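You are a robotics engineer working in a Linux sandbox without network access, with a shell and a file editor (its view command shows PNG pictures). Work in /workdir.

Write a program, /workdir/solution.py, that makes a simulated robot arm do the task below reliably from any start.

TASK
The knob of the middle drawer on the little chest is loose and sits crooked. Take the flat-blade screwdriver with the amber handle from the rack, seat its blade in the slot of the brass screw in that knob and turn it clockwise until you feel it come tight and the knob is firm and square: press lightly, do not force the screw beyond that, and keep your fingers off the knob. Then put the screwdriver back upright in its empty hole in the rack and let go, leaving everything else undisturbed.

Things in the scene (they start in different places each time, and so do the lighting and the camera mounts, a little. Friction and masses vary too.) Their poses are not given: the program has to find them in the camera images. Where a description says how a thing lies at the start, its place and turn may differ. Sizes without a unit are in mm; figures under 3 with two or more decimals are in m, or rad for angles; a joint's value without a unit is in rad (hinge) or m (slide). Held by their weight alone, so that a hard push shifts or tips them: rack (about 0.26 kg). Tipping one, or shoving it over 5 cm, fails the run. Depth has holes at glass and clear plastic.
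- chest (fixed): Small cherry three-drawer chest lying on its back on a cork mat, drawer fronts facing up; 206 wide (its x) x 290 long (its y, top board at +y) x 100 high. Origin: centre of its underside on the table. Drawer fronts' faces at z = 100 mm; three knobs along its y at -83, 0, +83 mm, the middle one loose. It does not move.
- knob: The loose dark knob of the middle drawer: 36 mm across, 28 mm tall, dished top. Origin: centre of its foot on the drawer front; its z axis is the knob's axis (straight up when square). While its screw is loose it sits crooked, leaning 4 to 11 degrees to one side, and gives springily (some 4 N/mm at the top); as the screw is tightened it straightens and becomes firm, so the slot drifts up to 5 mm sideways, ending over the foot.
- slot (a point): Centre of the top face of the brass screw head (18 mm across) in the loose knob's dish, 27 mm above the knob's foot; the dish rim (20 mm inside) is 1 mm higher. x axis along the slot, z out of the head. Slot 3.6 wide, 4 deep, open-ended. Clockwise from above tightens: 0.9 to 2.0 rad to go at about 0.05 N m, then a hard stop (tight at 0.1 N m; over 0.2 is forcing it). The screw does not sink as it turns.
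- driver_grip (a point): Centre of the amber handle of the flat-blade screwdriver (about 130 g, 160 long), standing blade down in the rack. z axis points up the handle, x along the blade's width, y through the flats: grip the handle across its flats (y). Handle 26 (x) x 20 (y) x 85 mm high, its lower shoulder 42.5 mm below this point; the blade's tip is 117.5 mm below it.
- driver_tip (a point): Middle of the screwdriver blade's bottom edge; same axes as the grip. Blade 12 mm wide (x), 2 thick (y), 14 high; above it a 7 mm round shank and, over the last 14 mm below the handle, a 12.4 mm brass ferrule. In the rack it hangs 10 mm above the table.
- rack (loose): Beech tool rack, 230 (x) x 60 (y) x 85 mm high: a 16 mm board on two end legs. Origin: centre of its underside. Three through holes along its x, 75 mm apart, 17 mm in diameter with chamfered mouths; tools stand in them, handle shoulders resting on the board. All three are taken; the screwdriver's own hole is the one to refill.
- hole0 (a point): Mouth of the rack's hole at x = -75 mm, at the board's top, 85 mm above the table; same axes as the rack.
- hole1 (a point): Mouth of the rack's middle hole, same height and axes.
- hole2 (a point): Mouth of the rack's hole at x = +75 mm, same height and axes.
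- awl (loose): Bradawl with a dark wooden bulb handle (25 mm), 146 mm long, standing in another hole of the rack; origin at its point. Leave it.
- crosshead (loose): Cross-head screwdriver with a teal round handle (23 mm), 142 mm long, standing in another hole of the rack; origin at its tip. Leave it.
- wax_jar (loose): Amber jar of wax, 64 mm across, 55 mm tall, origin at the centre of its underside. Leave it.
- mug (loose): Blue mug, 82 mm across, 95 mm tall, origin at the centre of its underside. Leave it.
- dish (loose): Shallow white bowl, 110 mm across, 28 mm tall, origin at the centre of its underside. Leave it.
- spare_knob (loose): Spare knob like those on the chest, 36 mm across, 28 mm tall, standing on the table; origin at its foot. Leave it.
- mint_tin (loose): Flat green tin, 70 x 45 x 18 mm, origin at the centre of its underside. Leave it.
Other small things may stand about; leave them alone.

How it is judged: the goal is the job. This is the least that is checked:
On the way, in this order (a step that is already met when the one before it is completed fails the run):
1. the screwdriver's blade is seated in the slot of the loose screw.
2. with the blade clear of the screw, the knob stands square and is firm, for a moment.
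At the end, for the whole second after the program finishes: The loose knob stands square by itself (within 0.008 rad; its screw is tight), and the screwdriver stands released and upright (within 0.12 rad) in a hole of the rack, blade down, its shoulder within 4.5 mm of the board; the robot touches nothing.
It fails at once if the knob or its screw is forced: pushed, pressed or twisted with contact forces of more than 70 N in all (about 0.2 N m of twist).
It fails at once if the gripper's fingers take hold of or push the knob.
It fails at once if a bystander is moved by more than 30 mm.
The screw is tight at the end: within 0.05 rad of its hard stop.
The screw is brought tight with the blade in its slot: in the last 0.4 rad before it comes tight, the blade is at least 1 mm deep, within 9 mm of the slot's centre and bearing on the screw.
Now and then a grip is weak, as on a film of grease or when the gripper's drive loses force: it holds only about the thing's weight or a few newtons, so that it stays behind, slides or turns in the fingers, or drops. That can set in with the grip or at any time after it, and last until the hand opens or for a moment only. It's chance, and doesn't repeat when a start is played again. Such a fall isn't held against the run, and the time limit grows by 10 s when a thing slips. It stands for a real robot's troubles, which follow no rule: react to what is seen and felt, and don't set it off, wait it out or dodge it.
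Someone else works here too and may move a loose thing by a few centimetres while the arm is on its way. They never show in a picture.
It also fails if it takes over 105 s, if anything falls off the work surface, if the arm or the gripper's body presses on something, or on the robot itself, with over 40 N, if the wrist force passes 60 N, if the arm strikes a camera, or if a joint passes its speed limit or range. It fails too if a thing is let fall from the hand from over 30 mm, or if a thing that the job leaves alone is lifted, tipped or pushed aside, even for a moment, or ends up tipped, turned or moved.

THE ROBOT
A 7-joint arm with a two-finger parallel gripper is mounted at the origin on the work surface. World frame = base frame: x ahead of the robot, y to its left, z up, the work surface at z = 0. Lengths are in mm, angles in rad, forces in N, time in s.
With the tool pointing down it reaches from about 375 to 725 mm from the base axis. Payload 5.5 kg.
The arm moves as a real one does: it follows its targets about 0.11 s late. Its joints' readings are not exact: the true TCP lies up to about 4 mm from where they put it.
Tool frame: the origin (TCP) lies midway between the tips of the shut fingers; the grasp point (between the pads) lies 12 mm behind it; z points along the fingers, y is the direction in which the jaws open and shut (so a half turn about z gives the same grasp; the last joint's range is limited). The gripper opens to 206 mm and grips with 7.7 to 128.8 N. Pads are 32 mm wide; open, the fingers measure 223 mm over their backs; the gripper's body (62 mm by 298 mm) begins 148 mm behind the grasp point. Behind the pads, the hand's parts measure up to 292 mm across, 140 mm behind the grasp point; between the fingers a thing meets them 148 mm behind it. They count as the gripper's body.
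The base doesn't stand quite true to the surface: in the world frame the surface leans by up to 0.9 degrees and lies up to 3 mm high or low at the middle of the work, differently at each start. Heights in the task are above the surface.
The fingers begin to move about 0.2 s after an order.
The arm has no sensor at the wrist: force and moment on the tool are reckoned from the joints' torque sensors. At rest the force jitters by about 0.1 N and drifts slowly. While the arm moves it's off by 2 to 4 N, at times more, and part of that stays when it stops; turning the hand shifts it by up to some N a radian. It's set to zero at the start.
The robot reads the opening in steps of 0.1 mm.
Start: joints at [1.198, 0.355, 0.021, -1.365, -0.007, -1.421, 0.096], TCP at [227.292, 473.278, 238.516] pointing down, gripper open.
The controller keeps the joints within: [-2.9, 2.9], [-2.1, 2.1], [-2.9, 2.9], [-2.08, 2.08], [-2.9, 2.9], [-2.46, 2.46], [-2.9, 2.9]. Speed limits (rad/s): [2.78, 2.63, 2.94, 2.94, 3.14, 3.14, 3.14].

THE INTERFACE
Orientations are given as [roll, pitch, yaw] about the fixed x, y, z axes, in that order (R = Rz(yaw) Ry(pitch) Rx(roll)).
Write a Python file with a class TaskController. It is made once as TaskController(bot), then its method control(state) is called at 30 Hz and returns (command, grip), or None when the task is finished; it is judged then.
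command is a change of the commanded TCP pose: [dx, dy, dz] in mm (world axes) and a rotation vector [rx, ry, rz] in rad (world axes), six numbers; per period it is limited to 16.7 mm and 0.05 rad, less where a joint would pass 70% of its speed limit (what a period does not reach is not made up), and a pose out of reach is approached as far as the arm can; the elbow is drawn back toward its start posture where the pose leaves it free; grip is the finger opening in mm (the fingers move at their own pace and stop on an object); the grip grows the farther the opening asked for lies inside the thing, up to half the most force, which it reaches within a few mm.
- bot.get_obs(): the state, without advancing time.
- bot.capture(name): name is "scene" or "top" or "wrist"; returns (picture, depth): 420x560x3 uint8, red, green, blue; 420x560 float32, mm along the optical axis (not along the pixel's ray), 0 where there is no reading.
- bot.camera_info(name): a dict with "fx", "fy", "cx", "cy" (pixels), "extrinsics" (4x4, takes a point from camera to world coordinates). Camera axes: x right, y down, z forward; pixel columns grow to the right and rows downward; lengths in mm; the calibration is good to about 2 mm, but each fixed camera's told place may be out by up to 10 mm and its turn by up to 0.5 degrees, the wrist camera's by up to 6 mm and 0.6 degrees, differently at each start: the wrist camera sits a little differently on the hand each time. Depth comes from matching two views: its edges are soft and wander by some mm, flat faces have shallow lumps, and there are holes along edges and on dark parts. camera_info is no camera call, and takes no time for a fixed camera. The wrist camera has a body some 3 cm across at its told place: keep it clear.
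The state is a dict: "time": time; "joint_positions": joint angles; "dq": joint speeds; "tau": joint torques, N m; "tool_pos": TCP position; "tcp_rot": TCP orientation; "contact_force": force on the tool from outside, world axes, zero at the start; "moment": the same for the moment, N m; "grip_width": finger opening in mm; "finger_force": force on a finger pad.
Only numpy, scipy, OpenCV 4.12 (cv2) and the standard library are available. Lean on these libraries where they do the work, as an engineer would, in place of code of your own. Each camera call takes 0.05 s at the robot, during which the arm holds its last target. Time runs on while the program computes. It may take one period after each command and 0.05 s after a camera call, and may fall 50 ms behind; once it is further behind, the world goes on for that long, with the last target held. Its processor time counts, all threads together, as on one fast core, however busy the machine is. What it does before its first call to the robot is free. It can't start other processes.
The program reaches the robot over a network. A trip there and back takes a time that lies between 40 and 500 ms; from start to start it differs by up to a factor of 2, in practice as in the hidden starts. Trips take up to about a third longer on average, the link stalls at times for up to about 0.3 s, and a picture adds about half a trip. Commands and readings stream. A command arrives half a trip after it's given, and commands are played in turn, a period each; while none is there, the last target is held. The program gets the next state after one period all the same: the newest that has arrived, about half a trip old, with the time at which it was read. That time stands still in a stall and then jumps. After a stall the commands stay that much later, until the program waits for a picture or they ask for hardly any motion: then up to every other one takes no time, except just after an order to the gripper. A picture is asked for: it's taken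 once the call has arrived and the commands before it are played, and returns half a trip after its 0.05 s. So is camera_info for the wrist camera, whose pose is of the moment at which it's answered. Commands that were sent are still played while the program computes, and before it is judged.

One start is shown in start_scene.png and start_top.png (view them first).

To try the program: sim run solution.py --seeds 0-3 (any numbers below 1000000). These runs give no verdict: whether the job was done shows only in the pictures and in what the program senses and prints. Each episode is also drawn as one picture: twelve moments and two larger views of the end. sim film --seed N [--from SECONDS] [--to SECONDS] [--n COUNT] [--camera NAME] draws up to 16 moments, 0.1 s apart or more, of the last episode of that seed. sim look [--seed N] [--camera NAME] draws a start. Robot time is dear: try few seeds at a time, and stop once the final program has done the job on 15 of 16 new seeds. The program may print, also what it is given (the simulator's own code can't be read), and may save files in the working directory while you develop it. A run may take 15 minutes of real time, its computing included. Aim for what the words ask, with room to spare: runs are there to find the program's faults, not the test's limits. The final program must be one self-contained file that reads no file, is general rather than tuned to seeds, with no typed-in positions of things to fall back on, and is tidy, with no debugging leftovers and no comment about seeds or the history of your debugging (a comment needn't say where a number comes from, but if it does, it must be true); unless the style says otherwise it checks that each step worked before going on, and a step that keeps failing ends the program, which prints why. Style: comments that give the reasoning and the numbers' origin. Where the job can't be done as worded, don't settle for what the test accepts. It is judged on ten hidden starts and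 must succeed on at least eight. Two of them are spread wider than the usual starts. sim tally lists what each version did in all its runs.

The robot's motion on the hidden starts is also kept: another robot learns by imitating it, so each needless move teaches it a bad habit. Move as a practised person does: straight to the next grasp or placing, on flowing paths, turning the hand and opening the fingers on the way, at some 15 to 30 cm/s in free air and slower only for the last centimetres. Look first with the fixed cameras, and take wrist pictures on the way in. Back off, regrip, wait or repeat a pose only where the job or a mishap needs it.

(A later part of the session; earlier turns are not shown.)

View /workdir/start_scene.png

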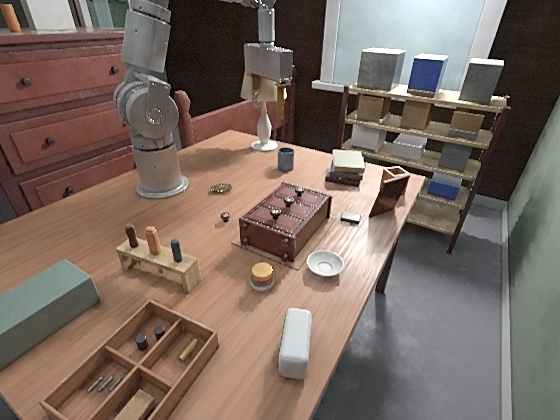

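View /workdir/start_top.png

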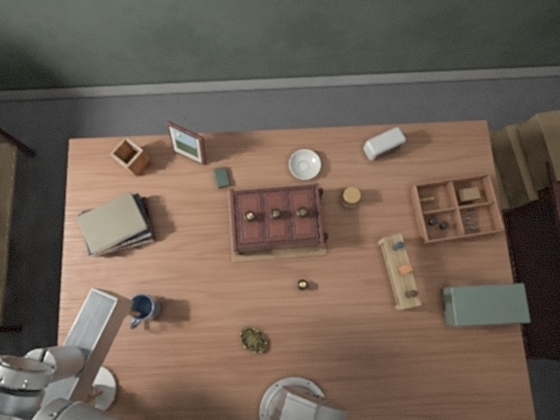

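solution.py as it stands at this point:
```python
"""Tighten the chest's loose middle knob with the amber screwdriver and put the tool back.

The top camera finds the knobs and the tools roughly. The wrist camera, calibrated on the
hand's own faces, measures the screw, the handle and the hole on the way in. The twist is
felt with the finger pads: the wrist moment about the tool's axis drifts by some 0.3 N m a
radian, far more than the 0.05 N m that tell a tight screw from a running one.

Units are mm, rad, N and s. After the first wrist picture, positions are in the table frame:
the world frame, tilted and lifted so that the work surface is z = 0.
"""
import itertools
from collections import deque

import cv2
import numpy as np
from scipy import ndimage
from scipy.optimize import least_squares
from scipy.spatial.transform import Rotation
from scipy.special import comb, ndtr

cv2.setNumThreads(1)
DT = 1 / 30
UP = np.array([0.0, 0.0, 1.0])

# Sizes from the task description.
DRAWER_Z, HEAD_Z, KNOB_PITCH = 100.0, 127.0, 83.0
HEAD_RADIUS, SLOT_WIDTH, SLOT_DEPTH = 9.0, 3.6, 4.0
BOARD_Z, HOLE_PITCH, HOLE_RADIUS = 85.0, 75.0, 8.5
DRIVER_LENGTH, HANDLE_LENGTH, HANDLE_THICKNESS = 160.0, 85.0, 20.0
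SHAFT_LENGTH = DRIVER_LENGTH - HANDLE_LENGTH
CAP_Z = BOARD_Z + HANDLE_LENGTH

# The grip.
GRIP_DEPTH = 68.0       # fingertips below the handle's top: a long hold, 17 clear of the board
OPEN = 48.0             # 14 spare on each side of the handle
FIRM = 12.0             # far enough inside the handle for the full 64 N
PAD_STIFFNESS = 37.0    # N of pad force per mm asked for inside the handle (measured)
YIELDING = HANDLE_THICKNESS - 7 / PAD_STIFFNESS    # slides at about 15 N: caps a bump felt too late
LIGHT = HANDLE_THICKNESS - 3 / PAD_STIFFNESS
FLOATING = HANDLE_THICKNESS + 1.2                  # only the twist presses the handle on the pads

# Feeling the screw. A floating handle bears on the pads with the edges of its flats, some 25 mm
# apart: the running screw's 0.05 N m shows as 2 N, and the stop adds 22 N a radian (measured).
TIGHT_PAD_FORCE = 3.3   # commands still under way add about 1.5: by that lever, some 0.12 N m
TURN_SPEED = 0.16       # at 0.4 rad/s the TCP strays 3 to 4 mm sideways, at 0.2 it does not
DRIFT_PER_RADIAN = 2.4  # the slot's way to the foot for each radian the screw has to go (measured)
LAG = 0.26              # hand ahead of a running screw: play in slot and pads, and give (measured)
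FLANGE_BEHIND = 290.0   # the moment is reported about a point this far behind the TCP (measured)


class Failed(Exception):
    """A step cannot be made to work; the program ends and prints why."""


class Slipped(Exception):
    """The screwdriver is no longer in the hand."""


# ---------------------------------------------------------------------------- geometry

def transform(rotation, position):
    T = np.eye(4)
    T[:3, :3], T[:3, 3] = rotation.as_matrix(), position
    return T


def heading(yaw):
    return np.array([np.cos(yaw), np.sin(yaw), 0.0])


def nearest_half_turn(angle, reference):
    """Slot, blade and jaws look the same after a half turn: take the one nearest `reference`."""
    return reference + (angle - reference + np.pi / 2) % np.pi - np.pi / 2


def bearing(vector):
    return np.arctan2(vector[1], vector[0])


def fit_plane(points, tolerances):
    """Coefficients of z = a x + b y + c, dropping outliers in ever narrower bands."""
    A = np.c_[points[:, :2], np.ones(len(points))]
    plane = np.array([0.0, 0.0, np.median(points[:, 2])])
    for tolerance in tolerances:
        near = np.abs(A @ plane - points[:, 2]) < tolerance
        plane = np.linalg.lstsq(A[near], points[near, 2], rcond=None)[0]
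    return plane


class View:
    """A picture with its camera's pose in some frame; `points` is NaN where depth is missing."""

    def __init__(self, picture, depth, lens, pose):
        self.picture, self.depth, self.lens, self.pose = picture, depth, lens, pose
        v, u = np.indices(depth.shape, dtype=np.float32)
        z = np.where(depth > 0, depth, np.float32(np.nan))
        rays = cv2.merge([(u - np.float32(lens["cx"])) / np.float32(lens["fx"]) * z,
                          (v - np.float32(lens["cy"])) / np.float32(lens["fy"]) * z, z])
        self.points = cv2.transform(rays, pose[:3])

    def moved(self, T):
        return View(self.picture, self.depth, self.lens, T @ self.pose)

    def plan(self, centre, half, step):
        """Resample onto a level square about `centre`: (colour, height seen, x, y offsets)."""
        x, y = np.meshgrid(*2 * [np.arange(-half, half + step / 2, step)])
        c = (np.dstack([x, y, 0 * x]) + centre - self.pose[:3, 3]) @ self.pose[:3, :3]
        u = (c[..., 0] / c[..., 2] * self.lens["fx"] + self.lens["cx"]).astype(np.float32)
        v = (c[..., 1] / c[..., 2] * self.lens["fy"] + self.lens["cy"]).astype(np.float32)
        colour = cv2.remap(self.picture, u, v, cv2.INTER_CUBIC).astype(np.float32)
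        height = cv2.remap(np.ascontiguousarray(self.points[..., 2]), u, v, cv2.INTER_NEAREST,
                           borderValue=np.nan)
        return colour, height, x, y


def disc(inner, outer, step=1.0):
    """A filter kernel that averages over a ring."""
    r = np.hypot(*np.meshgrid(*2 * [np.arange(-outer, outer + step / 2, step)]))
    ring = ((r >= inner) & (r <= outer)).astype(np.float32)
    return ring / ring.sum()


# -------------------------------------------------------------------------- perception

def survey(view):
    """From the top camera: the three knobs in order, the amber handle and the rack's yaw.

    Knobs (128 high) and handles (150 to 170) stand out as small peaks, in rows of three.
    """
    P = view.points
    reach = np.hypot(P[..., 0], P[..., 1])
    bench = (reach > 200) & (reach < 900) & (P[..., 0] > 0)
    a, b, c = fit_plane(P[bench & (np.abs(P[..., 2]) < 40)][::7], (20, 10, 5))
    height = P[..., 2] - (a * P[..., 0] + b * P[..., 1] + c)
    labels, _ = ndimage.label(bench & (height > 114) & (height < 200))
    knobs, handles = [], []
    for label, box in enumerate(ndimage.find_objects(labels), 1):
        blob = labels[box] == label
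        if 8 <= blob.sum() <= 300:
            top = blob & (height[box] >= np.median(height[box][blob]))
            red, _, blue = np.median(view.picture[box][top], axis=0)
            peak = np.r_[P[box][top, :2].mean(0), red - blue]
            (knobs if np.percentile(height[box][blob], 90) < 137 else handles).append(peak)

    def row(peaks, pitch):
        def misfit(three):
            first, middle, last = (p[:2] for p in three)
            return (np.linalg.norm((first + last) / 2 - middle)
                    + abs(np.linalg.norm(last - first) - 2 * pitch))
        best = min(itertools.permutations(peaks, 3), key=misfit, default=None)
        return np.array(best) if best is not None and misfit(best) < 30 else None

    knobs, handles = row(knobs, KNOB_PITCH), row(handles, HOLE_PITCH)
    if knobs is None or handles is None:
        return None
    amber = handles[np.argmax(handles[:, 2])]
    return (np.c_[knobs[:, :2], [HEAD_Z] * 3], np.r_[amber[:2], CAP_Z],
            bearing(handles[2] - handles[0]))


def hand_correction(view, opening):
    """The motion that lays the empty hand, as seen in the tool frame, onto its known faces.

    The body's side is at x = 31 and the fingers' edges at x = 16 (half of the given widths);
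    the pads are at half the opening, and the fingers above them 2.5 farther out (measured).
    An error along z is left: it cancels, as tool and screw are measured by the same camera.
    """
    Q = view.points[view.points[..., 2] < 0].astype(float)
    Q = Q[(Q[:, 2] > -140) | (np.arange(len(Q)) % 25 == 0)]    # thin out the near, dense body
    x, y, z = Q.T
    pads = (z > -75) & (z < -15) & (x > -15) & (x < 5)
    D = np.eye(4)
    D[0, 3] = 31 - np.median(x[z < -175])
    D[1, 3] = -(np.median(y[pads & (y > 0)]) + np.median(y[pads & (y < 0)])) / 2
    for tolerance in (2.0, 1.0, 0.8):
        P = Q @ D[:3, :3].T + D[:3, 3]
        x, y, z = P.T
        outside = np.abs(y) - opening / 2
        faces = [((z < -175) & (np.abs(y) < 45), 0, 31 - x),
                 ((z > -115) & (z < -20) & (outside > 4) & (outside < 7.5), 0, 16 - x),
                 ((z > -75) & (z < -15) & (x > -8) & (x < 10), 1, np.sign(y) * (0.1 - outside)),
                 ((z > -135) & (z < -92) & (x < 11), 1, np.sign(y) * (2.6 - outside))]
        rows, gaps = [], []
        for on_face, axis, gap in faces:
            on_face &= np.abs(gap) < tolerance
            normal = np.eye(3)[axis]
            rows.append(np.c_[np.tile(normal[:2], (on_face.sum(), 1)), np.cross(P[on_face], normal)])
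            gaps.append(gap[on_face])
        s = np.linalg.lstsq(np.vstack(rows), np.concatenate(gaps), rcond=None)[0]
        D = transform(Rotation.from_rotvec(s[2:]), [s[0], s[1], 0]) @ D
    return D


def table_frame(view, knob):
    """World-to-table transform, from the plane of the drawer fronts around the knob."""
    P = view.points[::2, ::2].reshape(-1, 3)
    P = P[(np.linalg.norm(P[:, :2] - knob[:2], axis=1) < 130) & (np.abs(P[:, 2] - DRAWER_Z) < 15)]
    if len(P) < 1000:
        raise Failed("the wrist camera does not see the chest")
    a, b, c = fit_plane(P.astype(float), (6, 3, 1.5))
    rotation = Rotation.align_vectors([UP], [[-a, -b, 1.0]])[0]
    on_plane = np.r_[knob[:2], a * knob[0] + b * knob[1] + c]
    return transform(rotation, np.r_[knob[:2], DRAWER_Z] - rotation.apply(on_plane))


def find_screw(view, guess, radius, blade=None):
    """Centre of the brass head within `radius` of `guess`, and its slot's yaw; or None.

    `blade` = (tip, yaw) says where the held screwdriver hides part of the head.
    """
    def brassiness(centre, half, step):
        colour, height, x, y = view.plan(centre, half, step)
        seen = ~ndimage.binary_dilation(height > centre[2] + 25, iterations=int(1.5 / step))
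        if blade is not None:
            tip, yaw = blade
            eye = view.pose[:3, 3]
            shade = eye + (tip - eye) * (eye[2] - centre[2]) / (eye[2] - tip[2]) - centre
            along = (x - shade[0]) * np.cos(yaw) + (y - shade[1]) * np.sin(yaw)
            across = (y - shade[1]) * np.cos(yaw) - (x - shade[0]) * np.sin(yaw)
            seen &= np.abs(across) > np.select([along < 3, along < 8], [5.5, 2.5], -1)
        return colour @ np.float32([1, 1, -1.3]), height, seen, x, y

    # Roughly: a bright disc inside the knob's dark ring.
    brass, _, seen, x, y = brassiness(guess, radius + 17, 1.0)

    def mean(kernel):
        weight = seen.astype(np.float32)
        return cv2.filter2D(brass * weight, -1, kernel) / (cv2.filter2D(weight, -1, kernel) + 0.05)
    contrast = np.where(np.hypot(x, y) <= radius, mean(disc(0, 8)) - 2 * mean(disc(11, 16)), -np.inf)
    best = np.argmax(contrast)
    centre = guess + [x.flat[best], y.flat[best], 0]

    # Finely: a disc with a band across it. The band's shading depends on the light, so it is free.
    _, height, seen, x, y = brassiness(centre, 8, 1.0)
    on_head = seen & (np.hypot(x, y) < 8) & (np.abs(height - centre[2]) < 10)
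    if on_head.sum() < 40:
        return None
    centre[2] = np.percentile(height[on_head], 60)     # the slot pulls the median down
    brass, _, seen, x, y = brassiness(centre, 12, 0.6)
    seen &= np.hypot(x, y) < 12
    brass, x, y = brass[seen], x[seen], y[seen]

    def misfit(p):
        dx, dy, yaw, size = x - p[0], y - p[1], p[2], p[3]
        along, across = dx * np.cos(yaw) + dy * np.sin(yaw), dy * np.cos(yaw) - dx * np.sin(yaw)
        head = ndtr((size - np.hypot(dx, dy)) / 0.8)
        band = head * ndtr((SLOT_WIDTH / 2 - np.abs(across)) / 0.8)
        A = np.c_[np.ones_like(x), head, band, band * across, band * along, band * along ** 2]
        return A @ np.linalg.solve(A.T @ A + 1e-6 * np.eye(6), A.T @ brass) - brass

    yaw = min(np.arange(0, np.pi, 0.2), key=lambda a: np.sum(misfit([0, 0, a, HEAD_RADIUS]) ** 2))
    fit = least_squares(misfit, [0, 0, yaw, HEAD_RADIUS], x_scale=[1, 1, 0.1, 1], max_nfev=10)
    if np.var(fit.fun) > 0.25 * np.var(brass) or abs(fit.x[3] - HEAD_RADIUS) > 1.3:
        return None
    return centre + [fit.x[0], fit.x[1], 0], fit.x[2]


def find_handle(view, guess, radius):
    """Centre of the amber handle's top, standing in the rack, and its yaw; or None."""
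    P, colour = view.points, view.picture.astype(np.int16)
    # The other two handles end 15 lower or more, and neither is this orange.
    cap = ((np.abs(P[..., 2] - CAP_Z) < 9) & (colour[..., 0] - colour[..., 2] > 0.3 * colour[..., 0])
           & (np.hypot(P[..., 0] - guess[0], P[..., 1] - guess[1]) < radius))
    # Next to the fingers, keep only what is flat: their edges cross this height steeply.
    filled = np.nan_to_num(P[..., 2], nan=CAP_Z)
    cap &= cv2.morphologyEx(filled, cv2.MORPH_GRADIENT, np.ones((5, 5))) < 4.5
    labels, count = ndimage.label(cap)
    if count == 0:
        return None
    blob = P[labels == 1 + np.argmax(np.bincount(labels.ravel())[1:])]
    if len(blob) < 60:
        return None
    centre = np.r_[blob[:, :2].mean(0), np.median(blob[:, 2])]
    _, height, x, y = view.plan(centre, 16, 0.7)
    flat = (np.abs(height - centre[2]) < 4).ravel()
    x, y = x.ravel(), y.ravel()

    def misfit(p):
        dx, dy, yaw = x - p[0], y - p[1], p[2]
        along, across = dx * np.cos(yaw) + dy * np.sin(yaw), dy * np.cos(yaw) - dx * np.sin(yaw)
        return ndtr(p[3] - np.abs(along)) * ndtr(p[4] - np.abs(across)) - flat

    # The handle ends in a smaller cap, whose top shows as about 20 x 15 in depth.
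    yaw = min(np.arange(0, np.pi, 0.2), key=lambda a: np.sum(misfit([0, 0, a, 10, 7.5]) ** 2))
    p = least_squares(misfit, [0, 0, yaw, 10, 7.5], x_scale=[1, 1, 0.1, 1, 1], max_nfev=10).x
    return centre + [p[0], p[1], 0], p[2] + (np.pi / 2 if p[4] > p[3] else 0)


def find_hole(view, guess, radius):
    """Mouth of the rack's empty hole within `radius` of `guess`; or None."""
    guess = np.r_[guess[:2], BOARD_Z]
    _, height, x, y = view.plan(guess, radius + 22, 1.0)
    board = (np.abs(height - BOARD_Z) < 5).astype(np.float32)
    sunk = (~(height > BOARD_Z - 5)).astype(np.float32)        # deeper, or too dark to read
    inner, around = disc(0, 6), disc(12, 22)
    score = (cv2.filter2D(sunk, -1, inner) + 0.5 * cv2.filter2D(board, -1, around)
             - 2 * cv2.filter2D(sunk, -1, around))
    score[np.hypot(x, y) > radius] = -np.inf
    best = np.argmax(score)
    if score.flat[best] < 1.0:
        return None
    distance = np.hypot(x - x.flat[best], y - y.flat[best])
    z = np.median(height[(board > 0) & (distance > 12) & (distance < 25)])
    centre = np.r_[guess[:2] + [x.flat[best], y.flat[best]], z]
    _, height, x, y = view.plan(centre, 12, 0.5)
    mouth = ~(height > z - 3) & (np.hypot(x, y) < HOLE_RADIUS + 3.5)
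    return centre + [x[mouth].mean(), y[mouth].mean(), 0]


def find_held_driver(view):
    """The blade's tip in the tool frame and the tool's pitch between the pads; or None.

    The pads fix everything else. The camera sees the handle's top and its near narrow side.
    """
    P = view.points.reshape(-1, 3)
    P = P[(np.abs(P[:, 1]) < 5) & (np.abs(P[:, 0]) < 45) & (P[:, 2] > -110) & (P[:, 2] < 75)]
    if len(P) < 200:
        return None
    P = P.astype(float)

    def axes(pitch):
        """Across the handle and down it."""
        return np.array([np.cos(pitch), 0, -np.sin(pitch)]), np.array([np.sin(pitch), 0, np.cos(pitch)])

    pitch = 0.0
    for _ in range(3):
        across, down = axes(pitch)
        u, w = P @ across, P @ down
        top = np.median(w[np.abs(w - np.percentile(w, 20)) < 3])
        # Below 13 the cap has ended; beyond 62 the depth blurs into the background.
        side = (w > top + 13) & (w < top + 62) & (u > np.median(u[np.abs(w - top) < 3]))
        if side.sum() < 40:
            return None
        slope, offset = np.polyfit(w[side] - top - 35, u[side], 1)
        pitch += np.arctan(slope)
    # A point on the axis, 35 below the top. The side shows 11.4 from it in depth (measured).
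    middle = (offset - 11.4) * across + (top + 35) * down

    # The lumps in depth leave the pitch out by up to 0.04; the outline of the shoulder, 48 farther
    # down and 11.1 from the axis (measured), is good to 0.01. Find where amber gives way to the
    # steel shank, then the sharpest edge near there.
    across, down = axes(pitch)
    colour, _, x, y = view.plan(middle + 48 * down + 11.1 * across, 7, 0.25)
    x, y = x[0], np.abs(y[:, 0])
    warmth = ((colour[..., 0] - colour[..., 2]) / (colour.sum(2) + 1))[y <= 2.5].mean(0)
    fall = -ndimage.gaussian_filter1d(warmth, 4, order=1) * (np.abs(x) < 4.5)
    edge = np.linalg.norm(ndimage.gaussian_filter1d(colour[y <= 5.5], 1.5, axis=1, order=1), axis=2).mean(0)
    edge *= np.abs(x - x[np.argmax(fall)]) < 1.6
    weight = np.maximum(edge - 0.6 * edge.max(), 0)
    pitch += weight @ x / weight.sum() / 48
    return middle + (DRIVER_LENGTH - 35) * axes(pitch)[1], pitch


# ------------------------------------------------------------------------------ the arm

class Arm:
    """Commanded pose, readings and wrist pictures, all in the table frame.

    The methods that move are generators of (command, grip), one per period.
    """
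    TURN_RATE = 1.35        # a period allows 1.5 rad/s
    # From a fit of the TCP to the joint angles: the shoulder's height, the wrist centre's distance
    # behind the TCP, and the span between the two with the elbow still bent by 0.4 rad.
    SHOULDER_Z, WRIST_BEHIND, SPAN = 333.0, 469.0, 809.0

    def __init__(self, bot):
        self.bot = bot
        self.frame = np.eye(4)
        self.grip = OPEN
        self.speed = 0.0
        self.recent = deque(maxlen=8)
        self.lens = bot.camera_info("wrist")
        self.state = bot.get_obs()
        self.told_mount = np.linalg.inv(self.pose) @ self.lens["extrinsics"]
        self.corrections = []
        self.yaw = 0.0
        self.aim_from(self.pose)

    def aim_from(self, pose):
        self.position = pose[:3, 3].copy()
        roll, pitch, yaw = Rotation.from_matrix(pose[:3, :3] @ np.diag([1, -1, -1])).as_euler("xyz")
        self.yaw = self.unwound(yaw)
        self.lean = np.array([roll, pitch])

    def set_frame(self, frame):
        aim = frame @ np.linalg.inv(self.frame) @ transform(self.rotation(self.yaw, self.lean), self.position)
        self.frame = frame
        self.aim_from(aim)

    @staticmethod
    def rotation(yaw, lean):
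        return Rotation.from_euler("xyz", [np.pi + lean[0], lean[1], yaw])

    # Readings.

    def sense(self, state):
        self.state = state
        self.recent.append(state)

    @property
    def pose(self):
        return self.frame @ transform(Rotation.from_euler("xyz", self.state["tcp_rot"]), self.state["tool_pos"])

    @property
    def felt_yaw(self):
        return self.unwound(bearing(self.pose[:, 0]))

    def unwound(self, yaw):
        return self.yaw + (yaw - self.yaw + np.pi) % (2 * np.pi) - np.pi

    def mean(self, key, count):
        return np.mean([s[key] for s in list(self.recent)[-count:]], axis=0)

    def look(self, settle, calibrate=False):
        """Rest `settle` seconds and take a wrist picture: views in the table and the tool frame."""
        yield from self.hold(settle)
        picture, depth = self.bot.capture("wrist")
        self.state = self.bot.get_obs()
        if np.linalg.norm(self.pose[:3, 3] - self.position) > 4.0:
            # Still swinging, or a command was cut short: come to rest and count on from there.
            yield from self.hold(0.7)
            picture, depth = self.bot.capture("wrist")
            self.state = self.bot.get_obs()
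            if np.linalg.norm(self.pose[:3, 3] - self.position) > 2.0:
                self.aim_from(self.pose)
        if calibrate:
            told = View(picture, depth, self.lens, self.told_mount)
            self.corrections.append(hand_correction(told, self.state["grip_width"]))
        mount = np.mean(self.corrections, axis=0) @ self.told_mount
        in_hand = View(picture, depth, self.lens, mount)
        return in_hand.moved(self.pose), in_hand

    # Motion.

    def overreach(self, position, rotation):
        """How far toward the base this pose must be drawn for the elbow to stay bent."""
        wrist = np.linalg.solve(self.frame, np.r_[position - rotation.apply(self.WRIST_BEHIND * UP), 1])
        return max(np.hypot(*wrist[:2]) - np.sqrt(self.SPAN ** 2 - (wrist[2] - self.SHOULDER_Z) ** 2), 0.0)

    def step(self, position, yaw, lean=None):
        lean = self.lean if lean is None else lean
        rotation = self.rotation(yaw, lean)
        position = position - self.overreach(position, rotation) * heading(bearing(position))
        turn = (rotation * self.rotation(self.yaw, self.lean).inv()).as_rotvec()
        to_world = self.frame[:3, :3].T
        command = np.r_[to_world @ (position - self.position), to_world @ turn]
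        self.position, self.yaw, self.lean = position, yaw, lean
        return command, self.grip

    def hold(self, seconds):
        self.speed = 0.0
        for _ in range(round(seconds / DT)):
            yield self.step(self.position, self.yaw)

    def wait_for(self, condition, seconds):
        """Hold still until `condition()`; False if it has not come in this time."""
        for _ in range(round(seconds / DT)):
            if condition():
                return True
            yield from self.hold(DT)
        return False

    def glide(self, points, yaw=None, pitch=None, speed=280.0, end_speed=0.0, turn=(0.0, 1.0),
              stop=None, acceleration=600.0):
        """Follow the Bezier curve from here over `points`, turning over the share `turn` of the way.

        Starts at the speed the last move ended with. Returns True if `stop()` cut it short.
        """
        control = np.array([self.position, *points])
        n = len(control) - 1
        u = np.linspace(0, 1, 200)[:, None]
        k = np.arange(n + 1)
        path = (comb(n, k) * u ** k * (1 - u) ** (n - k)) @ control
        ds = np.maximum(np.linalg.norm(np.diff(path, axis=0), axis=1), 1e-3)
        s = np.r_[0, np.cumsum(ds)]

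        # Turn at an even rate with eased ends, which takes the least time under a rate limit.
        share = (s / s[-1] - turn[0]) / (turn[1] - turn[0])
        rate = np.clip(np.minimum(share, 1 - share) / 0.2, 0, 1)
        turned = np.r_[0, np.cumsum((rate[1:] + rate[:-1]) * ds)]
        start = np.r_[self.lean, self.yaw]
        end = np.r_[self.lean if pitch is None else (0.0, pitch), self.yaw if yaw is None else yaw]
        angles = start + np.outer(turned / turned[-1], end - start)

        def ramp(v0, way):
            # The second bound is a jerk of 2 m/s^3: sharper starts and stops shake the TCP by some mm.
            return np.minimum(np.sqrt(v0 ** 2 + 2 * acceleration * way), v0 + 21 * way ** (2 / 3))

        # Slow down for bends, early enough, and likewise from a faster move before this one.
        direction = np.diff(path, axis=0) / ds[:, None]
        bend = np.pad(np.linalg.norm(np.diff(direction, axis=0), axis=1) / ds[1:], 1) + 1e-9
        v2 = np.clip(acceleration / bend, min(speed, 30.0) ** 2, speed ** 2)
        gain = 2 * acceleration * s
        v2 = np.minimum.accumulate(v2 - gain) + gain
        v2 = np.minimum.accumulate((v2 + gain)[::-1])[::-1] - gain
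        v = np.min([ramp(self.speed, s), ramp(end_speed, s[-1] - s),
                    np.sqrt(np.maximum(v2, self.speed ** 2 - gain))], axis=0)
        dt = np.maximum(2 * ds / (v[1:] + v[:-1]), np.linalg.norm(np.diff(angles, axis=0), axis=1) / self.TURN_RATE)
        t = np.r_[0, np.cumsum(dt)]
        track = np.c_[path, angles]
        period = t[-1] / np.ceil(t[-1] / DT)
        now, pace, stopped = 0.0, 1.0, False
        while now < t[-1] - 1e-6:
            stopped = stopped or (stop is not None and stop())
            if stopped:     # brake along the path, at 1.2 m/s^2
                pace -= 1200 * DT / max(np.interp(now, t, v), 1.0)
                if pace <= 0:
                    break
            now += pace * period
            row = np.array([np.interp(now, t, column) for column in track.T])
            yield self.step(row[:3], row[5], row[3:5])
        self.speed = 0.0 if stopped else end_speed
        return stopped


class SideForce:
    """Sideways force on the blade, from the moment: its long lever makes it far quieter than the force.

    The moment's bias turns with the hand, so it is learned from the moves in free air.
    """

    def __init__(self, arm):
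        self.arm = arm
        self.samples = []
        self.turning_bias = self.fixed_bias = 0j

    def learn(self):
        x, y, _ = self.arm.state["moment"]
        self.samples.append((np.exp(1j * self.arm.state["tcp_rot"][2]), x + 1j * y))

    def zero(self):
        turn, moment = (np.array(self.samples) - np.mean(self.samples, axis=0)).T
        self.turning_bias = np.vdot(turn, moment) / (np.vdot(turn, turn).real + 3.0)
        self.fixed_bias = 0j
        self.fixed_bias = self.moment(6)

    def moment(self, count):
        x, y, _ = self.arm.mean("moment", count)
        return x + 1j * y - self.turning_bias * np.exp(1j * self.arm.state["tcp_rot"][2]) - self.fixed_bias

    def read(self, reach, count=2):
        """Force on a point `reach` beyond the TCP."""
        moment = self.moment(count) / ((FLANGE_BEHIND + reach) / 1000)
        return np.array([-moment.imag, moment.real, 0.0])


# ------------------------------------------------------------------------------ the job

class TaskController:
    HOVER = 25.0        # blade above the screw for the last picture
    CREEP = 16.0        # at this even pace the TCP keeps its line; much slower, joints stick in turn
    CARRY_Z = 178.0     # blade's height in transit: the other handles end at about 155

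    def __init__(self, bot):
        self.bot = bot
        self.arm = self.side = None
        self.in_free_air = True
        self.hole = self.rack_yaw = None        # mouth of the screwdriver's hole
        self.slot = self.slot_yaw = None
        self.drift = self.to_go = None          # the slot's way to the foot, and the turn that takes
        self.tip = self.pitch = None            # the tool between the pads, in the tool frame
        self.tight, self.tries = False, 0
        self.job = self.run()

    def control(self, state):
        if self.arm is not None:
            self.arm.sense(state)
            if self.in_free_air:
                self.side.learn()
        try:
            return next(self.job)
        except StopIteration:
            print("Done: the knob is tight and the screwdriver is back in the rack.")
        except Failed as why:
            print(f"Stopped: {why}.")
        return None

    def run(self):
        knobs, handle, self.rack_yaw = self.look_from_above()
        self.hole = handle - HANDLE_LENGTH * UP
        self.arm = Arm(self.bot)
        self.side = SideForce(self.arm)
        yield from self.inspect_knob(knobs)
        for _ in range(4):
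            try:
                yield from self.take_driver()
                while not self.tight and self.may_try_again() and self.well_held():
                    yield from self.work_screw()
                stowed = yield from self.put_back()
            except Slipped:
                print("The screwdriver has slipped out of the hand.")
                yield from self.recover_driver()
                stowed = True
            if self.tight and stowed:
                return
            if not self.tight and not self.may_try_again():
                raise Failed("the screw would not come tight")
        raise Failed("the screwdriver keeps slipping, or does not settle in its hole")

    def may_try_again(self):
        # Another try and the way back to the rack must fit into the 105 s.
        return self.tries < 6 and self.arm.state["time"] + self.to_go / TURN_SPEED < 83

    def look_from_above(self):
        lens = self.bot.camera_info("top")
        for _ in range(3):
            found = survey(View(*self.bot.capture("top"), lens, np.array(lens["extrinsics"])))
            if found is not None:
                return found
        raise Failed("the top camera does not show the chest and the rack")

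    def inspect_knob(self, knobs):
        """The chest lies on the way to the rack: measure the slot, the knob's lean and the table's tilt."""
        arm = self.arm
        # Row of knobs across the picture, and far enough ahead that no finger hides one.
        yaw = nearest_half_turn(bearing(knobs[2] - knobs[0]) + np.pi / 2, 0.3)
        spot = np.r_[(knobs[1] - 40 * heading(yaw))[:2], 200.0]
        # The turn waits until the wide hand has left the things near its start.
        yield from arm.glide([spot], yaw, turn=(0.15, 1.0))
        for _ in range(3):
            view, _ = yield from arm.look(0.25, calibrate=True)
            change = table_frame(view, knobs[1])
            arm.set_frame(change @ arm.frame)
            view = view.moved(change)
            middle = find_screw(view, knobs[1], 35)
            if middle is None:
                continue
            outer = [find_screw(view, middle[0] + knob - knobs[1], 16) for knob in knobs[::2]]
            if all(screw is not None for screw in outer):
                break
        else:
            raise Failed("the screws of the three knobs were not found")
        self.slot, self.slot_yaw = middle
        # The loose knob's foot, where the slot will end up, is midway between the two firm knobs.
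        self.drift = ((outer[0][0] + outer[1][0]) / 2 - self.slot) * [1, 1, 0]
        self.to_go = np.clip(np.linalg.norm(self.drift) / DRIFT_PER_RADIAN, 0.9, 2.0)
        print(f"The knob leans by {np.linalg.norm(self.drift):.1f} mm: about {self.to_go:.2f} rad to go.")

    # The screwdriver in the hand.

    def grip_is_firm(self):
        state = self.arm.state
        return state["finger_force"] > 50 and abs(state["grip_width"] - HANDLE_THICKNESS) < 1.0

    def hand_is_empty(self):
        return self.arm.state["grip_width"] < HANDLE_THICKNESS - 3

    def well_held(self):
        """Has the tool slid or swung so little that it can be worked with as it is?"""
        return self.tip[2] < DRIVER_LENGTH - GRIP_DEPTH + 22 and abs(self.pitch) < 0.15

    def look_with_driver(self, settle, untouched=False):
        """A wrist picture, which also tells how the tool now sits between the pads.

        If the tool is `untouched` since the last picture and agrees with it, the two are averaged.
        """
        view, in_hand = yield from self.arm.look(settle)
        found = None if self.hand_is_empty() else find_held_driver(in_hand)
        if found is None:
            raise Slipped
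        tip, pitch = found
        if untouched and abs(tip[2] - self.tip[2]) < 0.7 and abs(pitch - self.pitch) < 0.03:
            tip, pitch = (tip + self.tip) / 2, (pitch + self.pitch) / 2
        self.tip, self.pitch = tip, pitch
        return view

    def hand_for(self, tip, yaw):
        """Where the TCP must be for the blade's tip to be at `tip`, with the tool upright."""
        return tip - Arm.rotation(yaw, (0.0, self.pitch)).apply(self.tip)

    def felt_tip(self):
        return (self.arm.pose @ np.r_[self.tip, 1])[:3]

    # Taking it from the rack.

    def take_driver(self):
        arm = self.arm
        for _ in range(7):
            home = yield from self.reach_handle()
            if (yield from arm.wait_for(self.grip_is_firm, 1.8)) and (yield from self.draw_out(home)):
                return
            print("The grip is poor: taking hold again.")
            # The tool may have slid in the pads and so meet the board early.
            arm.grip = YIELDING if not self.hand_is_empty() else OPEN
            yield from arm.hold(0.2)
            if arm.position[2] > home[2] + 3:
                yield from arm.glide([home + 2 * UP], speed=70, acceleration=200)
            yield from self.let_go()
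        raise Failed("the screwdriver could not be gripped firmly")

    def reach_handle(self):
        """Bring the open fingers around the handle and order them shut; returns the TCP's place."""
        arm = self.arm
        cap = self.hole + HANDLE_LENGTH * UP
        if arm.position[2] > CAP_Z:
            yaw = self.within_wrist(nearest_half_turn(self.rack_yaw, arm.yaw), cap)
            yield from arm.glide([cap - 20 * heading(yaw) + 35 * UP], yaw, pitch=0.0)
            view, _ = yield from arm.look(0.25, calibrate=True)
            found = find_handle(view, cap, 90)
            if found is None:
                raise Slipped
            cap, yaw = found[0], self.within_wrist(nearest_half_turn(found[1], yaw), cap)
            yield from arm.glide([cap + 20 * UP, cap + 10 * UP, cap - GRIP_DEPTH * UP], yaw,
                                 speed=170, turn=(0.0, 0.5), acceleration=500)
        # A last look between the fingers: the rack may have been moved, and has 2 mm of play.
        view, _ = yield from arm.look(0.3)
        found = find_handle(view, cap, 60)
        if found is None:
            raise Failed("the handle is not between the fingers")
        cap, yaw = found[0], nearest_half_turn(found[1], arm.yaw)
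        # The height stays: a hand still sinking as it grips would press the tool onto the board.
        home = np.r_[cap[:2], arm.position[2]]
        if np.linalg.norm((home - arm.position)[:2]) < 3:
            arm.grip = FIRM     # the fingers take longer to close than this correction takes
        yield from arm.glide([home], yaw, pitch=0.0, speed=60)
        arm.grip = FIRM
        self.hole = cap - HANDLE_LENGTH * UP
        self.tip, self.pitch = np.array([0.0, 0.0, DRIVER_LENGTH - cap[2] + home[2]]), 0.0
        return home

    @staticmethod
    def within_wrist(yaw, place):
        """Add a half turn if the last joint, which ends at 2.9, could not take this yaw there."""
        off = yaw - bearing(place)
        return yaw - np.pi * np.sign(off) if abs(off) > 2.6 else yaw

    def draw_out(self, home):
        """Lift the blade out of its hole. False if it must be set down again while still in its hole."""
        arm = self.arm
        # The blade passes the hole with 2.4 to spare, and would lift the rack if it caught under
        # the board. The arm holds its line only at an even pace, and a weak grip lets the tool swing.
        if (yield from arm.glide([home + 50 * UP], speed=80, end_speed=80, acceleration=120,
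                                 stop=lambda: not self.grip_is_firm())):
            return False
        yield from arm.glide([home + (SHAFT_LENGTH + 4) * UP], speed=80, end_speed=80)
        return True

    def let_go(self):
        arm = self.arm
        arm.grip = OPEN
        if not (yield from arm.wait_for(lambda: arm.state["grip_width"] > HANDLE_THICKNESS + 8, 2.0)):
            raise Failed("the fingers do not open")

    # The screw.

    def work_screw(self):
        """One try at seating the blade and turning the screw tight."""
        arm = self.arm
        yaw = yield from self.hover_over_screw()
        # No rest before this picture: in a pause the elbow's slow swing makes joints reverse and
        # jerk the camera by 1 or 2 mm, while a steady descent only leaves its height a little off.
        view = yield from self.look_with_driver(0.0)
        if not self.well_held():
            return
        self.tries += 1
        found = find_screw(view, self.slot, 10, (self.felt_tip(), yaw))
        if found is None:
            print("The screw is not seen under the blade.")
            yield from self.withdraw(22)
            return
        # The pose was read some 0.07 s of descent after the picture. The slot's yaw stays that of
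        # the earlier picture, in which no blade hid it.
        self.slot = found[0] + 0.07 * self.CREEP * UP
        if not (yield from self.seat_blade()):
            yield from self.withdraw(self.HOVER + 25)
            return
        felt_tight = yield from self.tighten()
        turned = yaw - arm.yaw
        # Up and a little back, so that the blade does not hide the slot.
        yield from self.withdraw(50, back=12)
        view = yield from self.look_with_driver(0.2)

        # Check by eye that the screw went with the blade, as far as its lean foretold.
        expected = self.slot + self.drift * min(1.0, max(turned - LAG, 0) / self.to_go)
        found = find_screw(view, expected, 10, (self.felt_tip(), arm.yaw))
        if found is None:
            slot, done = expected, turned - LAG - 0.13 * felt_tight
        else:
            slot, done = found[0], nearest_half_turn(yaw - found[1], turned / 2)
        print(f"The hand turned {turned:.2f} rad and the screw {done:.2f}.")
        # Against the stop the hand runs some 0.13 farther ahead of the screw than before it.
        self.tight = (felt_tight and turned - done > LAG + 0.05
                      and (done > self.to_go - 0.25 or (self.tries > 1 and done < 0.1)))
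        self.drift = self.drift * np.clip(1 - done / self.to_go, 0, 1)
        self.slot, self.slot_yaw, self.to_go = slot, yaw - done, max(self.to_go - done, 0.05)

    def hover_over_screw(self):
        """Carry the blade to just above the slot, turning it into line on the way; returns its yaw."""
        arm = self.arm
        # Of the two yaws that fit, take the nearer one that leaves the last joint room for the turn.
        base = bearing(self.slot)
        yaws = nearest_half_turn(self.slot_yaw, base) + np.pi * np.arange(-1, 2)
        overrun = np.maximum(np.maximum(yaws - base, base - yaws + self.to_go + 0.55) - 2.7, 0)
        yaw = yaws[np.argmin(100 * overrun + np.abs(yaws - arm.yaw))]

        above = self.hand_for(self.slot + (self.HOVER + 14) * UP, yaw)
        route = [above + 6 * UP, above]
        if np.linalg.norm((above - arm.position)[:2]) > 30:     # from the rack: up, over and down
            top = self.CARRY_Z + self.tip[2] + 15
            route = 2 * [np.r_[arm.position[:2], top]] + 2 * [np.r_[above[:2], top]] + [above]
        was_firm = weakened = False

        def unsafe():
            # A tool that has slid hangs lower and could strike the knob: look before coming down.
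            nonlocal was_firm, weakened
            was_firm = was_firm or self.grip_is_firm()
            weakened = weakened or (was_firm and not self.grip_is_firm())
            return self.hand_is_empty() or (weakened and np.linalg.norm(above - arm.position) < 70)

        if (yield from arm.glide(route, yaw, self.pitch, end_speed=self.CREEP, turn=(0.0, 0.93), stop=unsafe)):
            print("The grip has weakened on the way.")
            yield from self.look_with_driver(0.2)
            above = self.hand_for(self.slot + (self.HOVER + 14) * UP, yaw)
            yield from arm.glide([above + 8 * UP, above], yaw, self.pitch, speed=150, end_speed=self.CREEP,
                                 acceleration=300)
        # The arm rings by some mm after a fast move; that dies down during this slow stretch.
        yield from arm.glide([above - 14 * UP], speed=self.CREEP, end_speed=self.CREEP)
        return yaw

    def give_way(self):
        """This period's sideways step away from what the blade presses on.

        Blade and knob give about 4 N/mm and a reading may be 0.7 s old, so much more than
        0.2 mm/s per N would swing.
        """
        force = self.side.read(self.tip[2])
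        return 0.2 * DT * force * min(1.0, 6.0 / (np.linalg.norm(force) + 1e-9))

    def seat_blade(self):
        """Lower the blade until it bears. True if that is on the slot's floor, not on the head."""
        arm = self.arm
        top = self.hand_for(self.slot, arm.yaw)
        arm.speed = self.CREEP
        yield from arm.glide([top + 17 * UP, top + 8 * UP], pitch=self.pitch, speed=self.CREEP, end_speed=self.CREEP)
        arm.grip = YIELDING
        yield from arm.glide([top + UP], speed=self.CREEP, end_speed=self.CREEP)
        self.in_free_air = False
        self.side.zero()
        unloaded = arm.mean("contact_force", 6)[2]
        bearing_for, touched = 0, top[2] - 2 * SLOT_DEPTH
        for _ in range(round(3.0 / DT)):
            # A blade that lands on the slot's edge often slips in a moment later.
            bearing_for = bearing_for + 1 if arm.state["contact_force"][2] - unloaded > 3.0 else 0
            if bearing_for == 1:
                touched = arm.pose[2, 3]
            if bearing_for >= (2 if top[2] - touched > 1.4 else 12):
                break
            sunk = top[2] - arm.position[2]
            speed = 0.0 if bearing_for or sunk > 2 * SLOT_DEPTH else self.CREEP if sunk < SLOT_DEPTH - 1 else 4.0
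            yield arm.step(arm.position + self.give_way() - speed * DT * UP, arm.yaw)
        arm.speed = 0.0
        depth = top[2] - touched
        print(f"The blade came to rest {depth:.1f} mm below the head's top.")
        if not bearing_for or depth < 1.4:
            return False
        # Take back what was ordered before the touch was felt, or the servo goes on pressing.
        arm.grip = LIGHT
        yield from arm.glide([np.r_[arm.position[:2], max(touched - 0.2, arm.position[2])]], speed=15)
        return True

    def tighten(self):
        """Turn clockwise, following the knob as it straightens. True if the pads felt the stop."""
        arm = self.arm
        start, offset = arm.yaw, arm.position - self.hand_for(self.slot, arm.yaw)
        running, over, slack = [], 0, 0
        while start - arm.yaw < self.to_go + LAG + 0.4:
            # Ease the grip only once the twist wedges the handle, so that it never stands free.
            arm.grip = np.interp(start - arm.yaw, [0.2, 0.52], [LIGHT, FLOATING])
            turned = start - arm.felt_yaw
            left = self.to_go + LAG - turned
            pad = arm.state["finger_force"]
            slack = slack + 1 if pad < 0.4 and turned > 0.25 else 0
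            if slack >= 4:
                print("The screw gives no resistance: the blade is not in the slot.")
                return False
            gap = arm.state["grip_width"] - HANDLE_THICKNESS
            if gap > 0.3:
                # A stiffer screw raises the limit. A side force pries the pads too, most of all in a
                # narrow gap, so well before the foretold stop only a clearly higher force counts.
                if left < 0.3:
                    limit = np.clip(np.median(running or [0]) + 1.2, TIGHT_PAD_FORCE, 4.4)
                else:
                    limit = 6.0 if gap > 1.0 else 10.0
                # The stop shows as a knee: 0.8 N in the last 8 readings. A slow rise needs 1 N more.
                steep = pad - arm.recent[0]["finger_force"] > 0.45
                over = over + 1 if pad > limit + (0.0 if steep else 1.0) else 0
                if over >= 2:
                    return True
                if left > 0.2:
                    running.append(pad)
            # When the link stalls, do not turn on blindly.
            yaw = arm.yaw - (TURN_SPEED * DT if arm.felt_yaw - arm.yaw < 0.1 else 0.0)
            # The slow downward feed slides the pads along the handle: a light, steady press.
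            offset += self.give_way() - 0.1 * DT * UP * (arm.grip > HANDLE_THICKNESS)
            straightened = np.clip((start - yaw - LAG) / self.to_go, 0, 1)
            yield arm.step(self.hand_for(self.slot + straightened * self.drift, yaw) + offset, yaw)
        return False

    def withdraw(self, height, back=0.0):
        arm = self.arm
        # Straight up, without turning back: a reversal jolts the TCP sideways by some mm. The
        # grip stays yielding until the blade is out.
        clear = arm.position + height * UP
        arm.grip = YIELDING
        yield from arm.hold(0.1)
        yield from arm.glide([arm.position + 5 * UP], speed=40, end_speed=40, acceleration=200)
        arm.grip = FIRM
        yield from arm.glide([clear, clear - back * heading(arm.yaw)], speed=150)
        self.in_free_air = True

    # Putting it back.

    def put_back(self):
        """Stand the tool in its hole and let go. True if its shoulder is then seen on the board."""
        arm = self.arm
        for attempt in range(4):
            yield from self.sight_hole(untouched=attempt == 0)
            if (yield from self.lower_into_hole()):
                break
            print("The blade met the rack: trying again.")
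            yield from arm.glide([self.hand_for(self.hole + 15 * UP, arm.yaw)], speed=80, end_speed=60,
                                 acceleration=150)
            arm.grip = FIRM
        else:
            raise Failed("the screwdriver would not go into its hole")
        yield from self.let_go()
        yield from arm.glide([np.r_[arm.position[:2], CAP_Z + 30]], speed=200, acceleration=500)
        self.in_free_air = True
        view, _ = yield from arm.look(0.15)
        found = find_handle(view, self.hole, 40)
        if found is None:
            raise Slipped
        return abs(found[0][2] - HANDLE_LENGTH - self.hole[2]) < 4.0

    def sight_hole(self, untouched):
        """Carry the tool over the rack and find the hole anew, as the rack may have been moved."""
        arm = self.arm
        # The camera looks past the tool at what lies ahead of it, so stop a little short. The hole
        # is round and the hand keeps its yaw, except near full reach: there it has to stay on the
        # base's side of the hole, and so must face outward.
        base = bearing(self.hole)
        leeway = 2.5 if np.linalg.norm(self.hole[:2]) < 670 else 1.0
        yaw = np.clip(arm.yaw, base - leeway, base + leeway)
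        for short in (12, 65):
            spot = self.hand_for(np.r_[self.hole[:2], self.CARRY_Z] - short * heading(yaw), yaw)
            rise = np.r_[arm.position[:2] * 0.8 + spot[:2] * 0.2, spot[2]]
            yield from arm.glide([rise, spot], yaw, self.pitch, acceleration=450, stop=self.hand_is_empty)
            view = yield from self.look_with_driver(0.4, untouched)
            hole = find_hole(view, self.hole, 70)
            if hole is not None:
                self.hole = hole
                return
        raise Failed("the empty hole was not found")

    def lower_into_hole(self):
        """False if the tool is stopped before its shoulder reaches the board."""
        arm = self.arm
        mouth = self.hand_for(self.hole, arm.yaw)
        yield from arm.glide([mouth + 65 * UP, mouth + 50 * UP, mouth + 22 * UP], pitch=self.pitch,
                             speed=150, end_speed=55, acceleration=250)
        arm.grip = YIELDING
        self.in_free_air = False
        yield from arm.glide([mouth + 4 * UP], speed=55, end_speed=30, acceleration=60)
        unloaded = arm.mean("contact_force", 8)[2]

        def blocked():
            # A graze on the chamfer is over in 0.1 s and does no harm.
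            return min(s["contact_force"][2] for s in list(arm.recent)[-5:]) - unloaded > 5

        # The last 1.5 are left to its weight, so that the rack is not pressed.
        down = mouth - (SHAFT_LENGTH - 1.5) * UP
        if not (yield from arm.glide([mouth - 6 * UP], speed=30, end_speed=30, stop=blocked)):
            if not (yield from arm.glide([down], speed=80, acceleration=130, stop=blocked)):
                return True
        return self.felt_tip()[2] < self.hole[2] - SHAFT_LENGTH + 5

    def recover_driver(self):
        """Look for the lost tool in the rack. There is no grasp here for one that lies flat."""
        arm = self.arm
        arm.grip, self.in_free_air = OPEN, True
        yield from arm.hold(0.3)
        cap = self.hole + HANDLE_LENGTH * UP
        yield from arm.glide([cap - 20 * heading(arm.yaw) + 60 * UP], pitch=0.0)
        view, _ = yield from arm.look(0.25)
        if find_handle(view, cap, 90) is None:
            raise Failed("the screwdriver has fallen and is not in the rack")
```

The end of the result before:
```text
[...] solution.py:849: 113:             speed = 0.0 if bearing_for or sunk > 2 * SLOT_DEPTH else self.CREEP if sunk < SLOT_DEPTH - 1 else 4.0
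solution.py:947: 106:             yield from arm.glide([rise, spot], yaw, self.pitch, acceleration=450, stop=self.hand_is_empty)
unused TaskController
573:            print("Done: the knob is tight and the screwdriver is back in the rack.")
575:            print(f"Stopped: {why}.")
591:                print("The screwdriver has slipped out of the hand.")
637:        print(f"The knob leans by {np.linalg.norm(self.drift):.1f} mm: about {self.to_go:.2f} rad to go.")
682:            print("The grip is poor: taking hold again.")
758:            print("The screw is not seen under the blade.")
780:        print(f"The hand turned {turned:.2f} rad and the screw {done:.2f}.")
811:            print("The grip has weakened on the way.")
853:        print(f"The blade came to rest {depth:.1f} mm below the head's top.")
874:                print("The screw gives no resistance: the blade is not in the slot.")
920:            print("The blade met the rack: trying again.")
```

```bash
cd /workdir && python3 - <<'E'
s=open('solution.py').read()
def r(a,b):
    global s
    assert s.count(a)==1,(s.count(a),a)
    s=s.replace(a,b)
r("""    edge = np.linalg.norm(ndimage.gaussian_filter1d(colour[y <= 5.5], 1.5, axis=1, order=1), axis=2).mean(0)
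    edge *= np.abs(x - x[np.argmax(fall)]) < 1.6
""","""    gradient = ndimage.gaussian_filter1d(colour[y <= 5.5], 1.5, axis=1, order=1)
    edge = np.linalg.norm(gradient, axis=2).mean(0) * (np.abs(x - x[np.argmax(fall)]) < 1.6)
""")
r("""        aim = frame @ np.linalg.inv(self.frame) @ transform(self.rotation(self.yaw, self.lean), self.position)
        self.frame = frame
        self.aim_from(aim)
""","""        aim = transform(self.rotation(self.yaw, self.lean), self.position)
        self.aim_from(frame @ np.linalg.inv(self.frame) @ aim)
        self.frame = frame
""")
r("""        return self.frame @ transform(Rotation.from_euler("xyz", self.state["tcp_rot"]), self.state["tool_pos"])
""","""        rotation = Rotation.from_euler("xyz", self.state["tcp_rot"])
        return self.frame @ transform(rotation, self.state["tool_pos"])
""")
r("""        return max(np.hypot(*wrist[:2]) - np.sqrt(self.SPAN ** 2 - (wrist[2] - self.SHOULDER_Z) ** 2), 0.0)
""","""        farthest = np.sqrt(self.SPAN ** 2 - (wrist[2] - self.SHOULDER_Z) ** 2)
        return max(np.hypot(*wrist[:2]) - farthest, 0.0)
""")
r("""        dt = np.maximum(2 * ds / (v[1:] + v[:-1]), np.linalg.norm(np.diff(angles, axis=0), axis=1) / self.TURN_RATE)
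""","""        dt = np.maximum(2 * ds / (v[1:] + v[:-1]),
                        np.linalg.norm(np.diff(angles, axis=0), axis=1) / self.TURN_RATE)
""")
r("""        return x + 1j * y - self.turning_bias * np.exp(1j * self.arm.state["tcp_rot"][2]) - self.fixed_bias
""","""        turn = np.exp(1j * self.arm.state["tcp_rot"][2])
        return x + 1j * y - self.turning_bias * turn - self.fixed_bias
""")
r("The chest lies on the way to the rack: measure the slot, the knob's lean and the table's tilt.","On the way to the rack, measure the slot, the knob's lean and the table's tilt.")
r("""        self.to_go = np.clip(np.linalg.norm(self.drift) / DRIFT_PER_RADIAN, 0.9, 2.0)
        print(f"The knob leans by {np.linalg.norm(self.drift):.1f} mm: about {self.to_go:.2f} rad to go.")
""","""        lean = np.linalg.norm(self.drift)
        self.to_go = np.clip(lean / DRIFT_PER_RADIAN, 0.9, 2.0)
        print(f"The knob leans by {lean:.1f} mm: about {self.to_go:.2f} rad to go.")
""")
r("""end_speed=self.CREEP, turn=(0.0, 0.93), stop=unsafe)):""","""end_speed=self.CREEP, turn=(0.0, 0.93),
                                 stop=unsafe)):""")
r("""speed=150, end_speed=self.CREEP,
                                 acceleration=300)""","""speed=150,
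                                 end_speed=self.CREEP, acceleration=300)""")
r("""pitch=self.pitch, speed=self.CREEP, end_speed=self.CREEP)
        arm.grip = YIELDING""","""pitch=self.pitch, speed=self.CREEP,
                             end_speed=self.CREEP)
        arm.grip = YIELDING""")
r("""            speed = 0.0 if bearing_for or sunk > 2 * SLOT_DEPTH else self.CREEP if sunk < SLOT_DEPTH - 1 else 4.0
""","""            speed = self.CREEP if sunk < SLOT_DEPTH - 1 else 4.0    # the touch is felt late
            if bearing_for or sunk > 2 * SLOT_DEPTH:
                speed = 0.0
""")
r("""            yield from arm.glide([rise, spot], yaw, self.pitch, acceleration=450, stop=self.hand_is_empty)
""","""            yield from arm.glide([rise, spot], yaw, self.pitch, acceleration=450,
                                 stop=self.hand_is_empty)
""")
r("""        return abs(found[0][2] - HANDLE_LENGTH - self.hole[2]) < 4.0
""","""        return self.shoulder_is_down(found[0])

    def shoulder_is_down(self, cap):
        return abs(cap[2] - HANDLE_LENGTH - self.hole[2]) < 4.0
""")
r("""                yield from self.recover_driver()
                stowed = True
""","""                stowed = yield from self.recover_driver()
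""")
r('''        """Look for the lost tool in the rack. There is no grasp here for one that lies flat."""''',
'''        """Look for the lost tool in the rack; True if it stands there as it should.

        There is no grasp here for one that lies flat.
        """''')
r("""        if find_handle(view, cap, 90) is None:
            raise Failed("the screwdriver has fallen and is not in the rack")
""","""        found = find_handle(view, cap, 90)
        if found is None:
            raise Failed("the screwdriver has fallen and is not in the rack")
        return self.shoulder_is_down(found[0])
""")
open('solution.py','w').write(s)
E
awk 'length>104{print FNR": "length}' solution.py; python3 -c "import solution"; sim run solution.py --seeds 40-43
```

```text
732: 105
seed 40: ran (46.51 s, 0.09 s of it while the program computed)
  peaks (forces smoothed over 0.04 s; joint_speed as a share of its limit): {'wrist_N': 19.18, 'joint_speed': 0.27}
  printed:
    The knob leans by 2.9 mm: about 1.20 rad to go.
    The blade came to rest 3.5 mm below the head's top.
    The hand turned 1.61 rad and the screw 1.21.
    The blade met the rack: trying again.
    The blade met the rack: trying again.
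    The blade met the rack: trying again.
    The screwdriver has slipped out of the hand.
    Stopped: the screwdriver has fallen and is not in the rack.
seed 41: ran (35.02 s, 0.07 s of it while the program computed)
  peaks (forces smoothed over 0.04 s; joint_speed as a share of its limit): {'wrist_N': 11.98, 'joint_speed': 0.35}
  printed:
    The knob leans by 2.5 mm: about 1.03 rad to go.
    The blade came to rest 4.2 mm below the head's top.
    The hand turned 1.41 rad and the screw 1.07.
    Done: the knob is tight and the screwdriver is back in the rack.
seed 42: ran (40.49 s, 0.07 s of it while the program computed)
  peaks (forces smoothed over 0.04 s; joint_speed as a share of its limit): {'wrist_N': 14.56, 'joint_speed': 0.32}
  printed:
    The knob leans by 4.6 mm: about 1.91 rad to go.
    The blade came to rest 3.2 mm below the head's top.
    The hand turned 2.27 rad and the screw 1.88.
    Done: the knob is tight and the screwdriver is back in the rack.
seed 43: ran (42.02 s, 0.07 s of it while the program computed)
  peaks (forces smoothed over 0.04 s; joint_speed as a share of its limit): {'wrist_N': 18.51, 'joint_speed': 0.31}
  printed:
    The knob leans by 3.1 mm: about 1.29 rad to go.
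    The blade came to rest -1.1 mm below the head's top.
    The blade came to rest 2.6 mm below the head's top.
    The hand turned 1.70 rad and the screw 1.35.
    Done: the knob is tight and the screwdriver is back in the rack.
seed 40 drawn, picture: /workdir/pics/film_57_40.png
seed 41 drawn, picture: /workdir/pics/film_57_41.png
seed 42 drawn, picture: /workdir/pics/film_57_42.png
seed 43 drawn, picture: /workdir/pics/film_57_43.png
4 run
```

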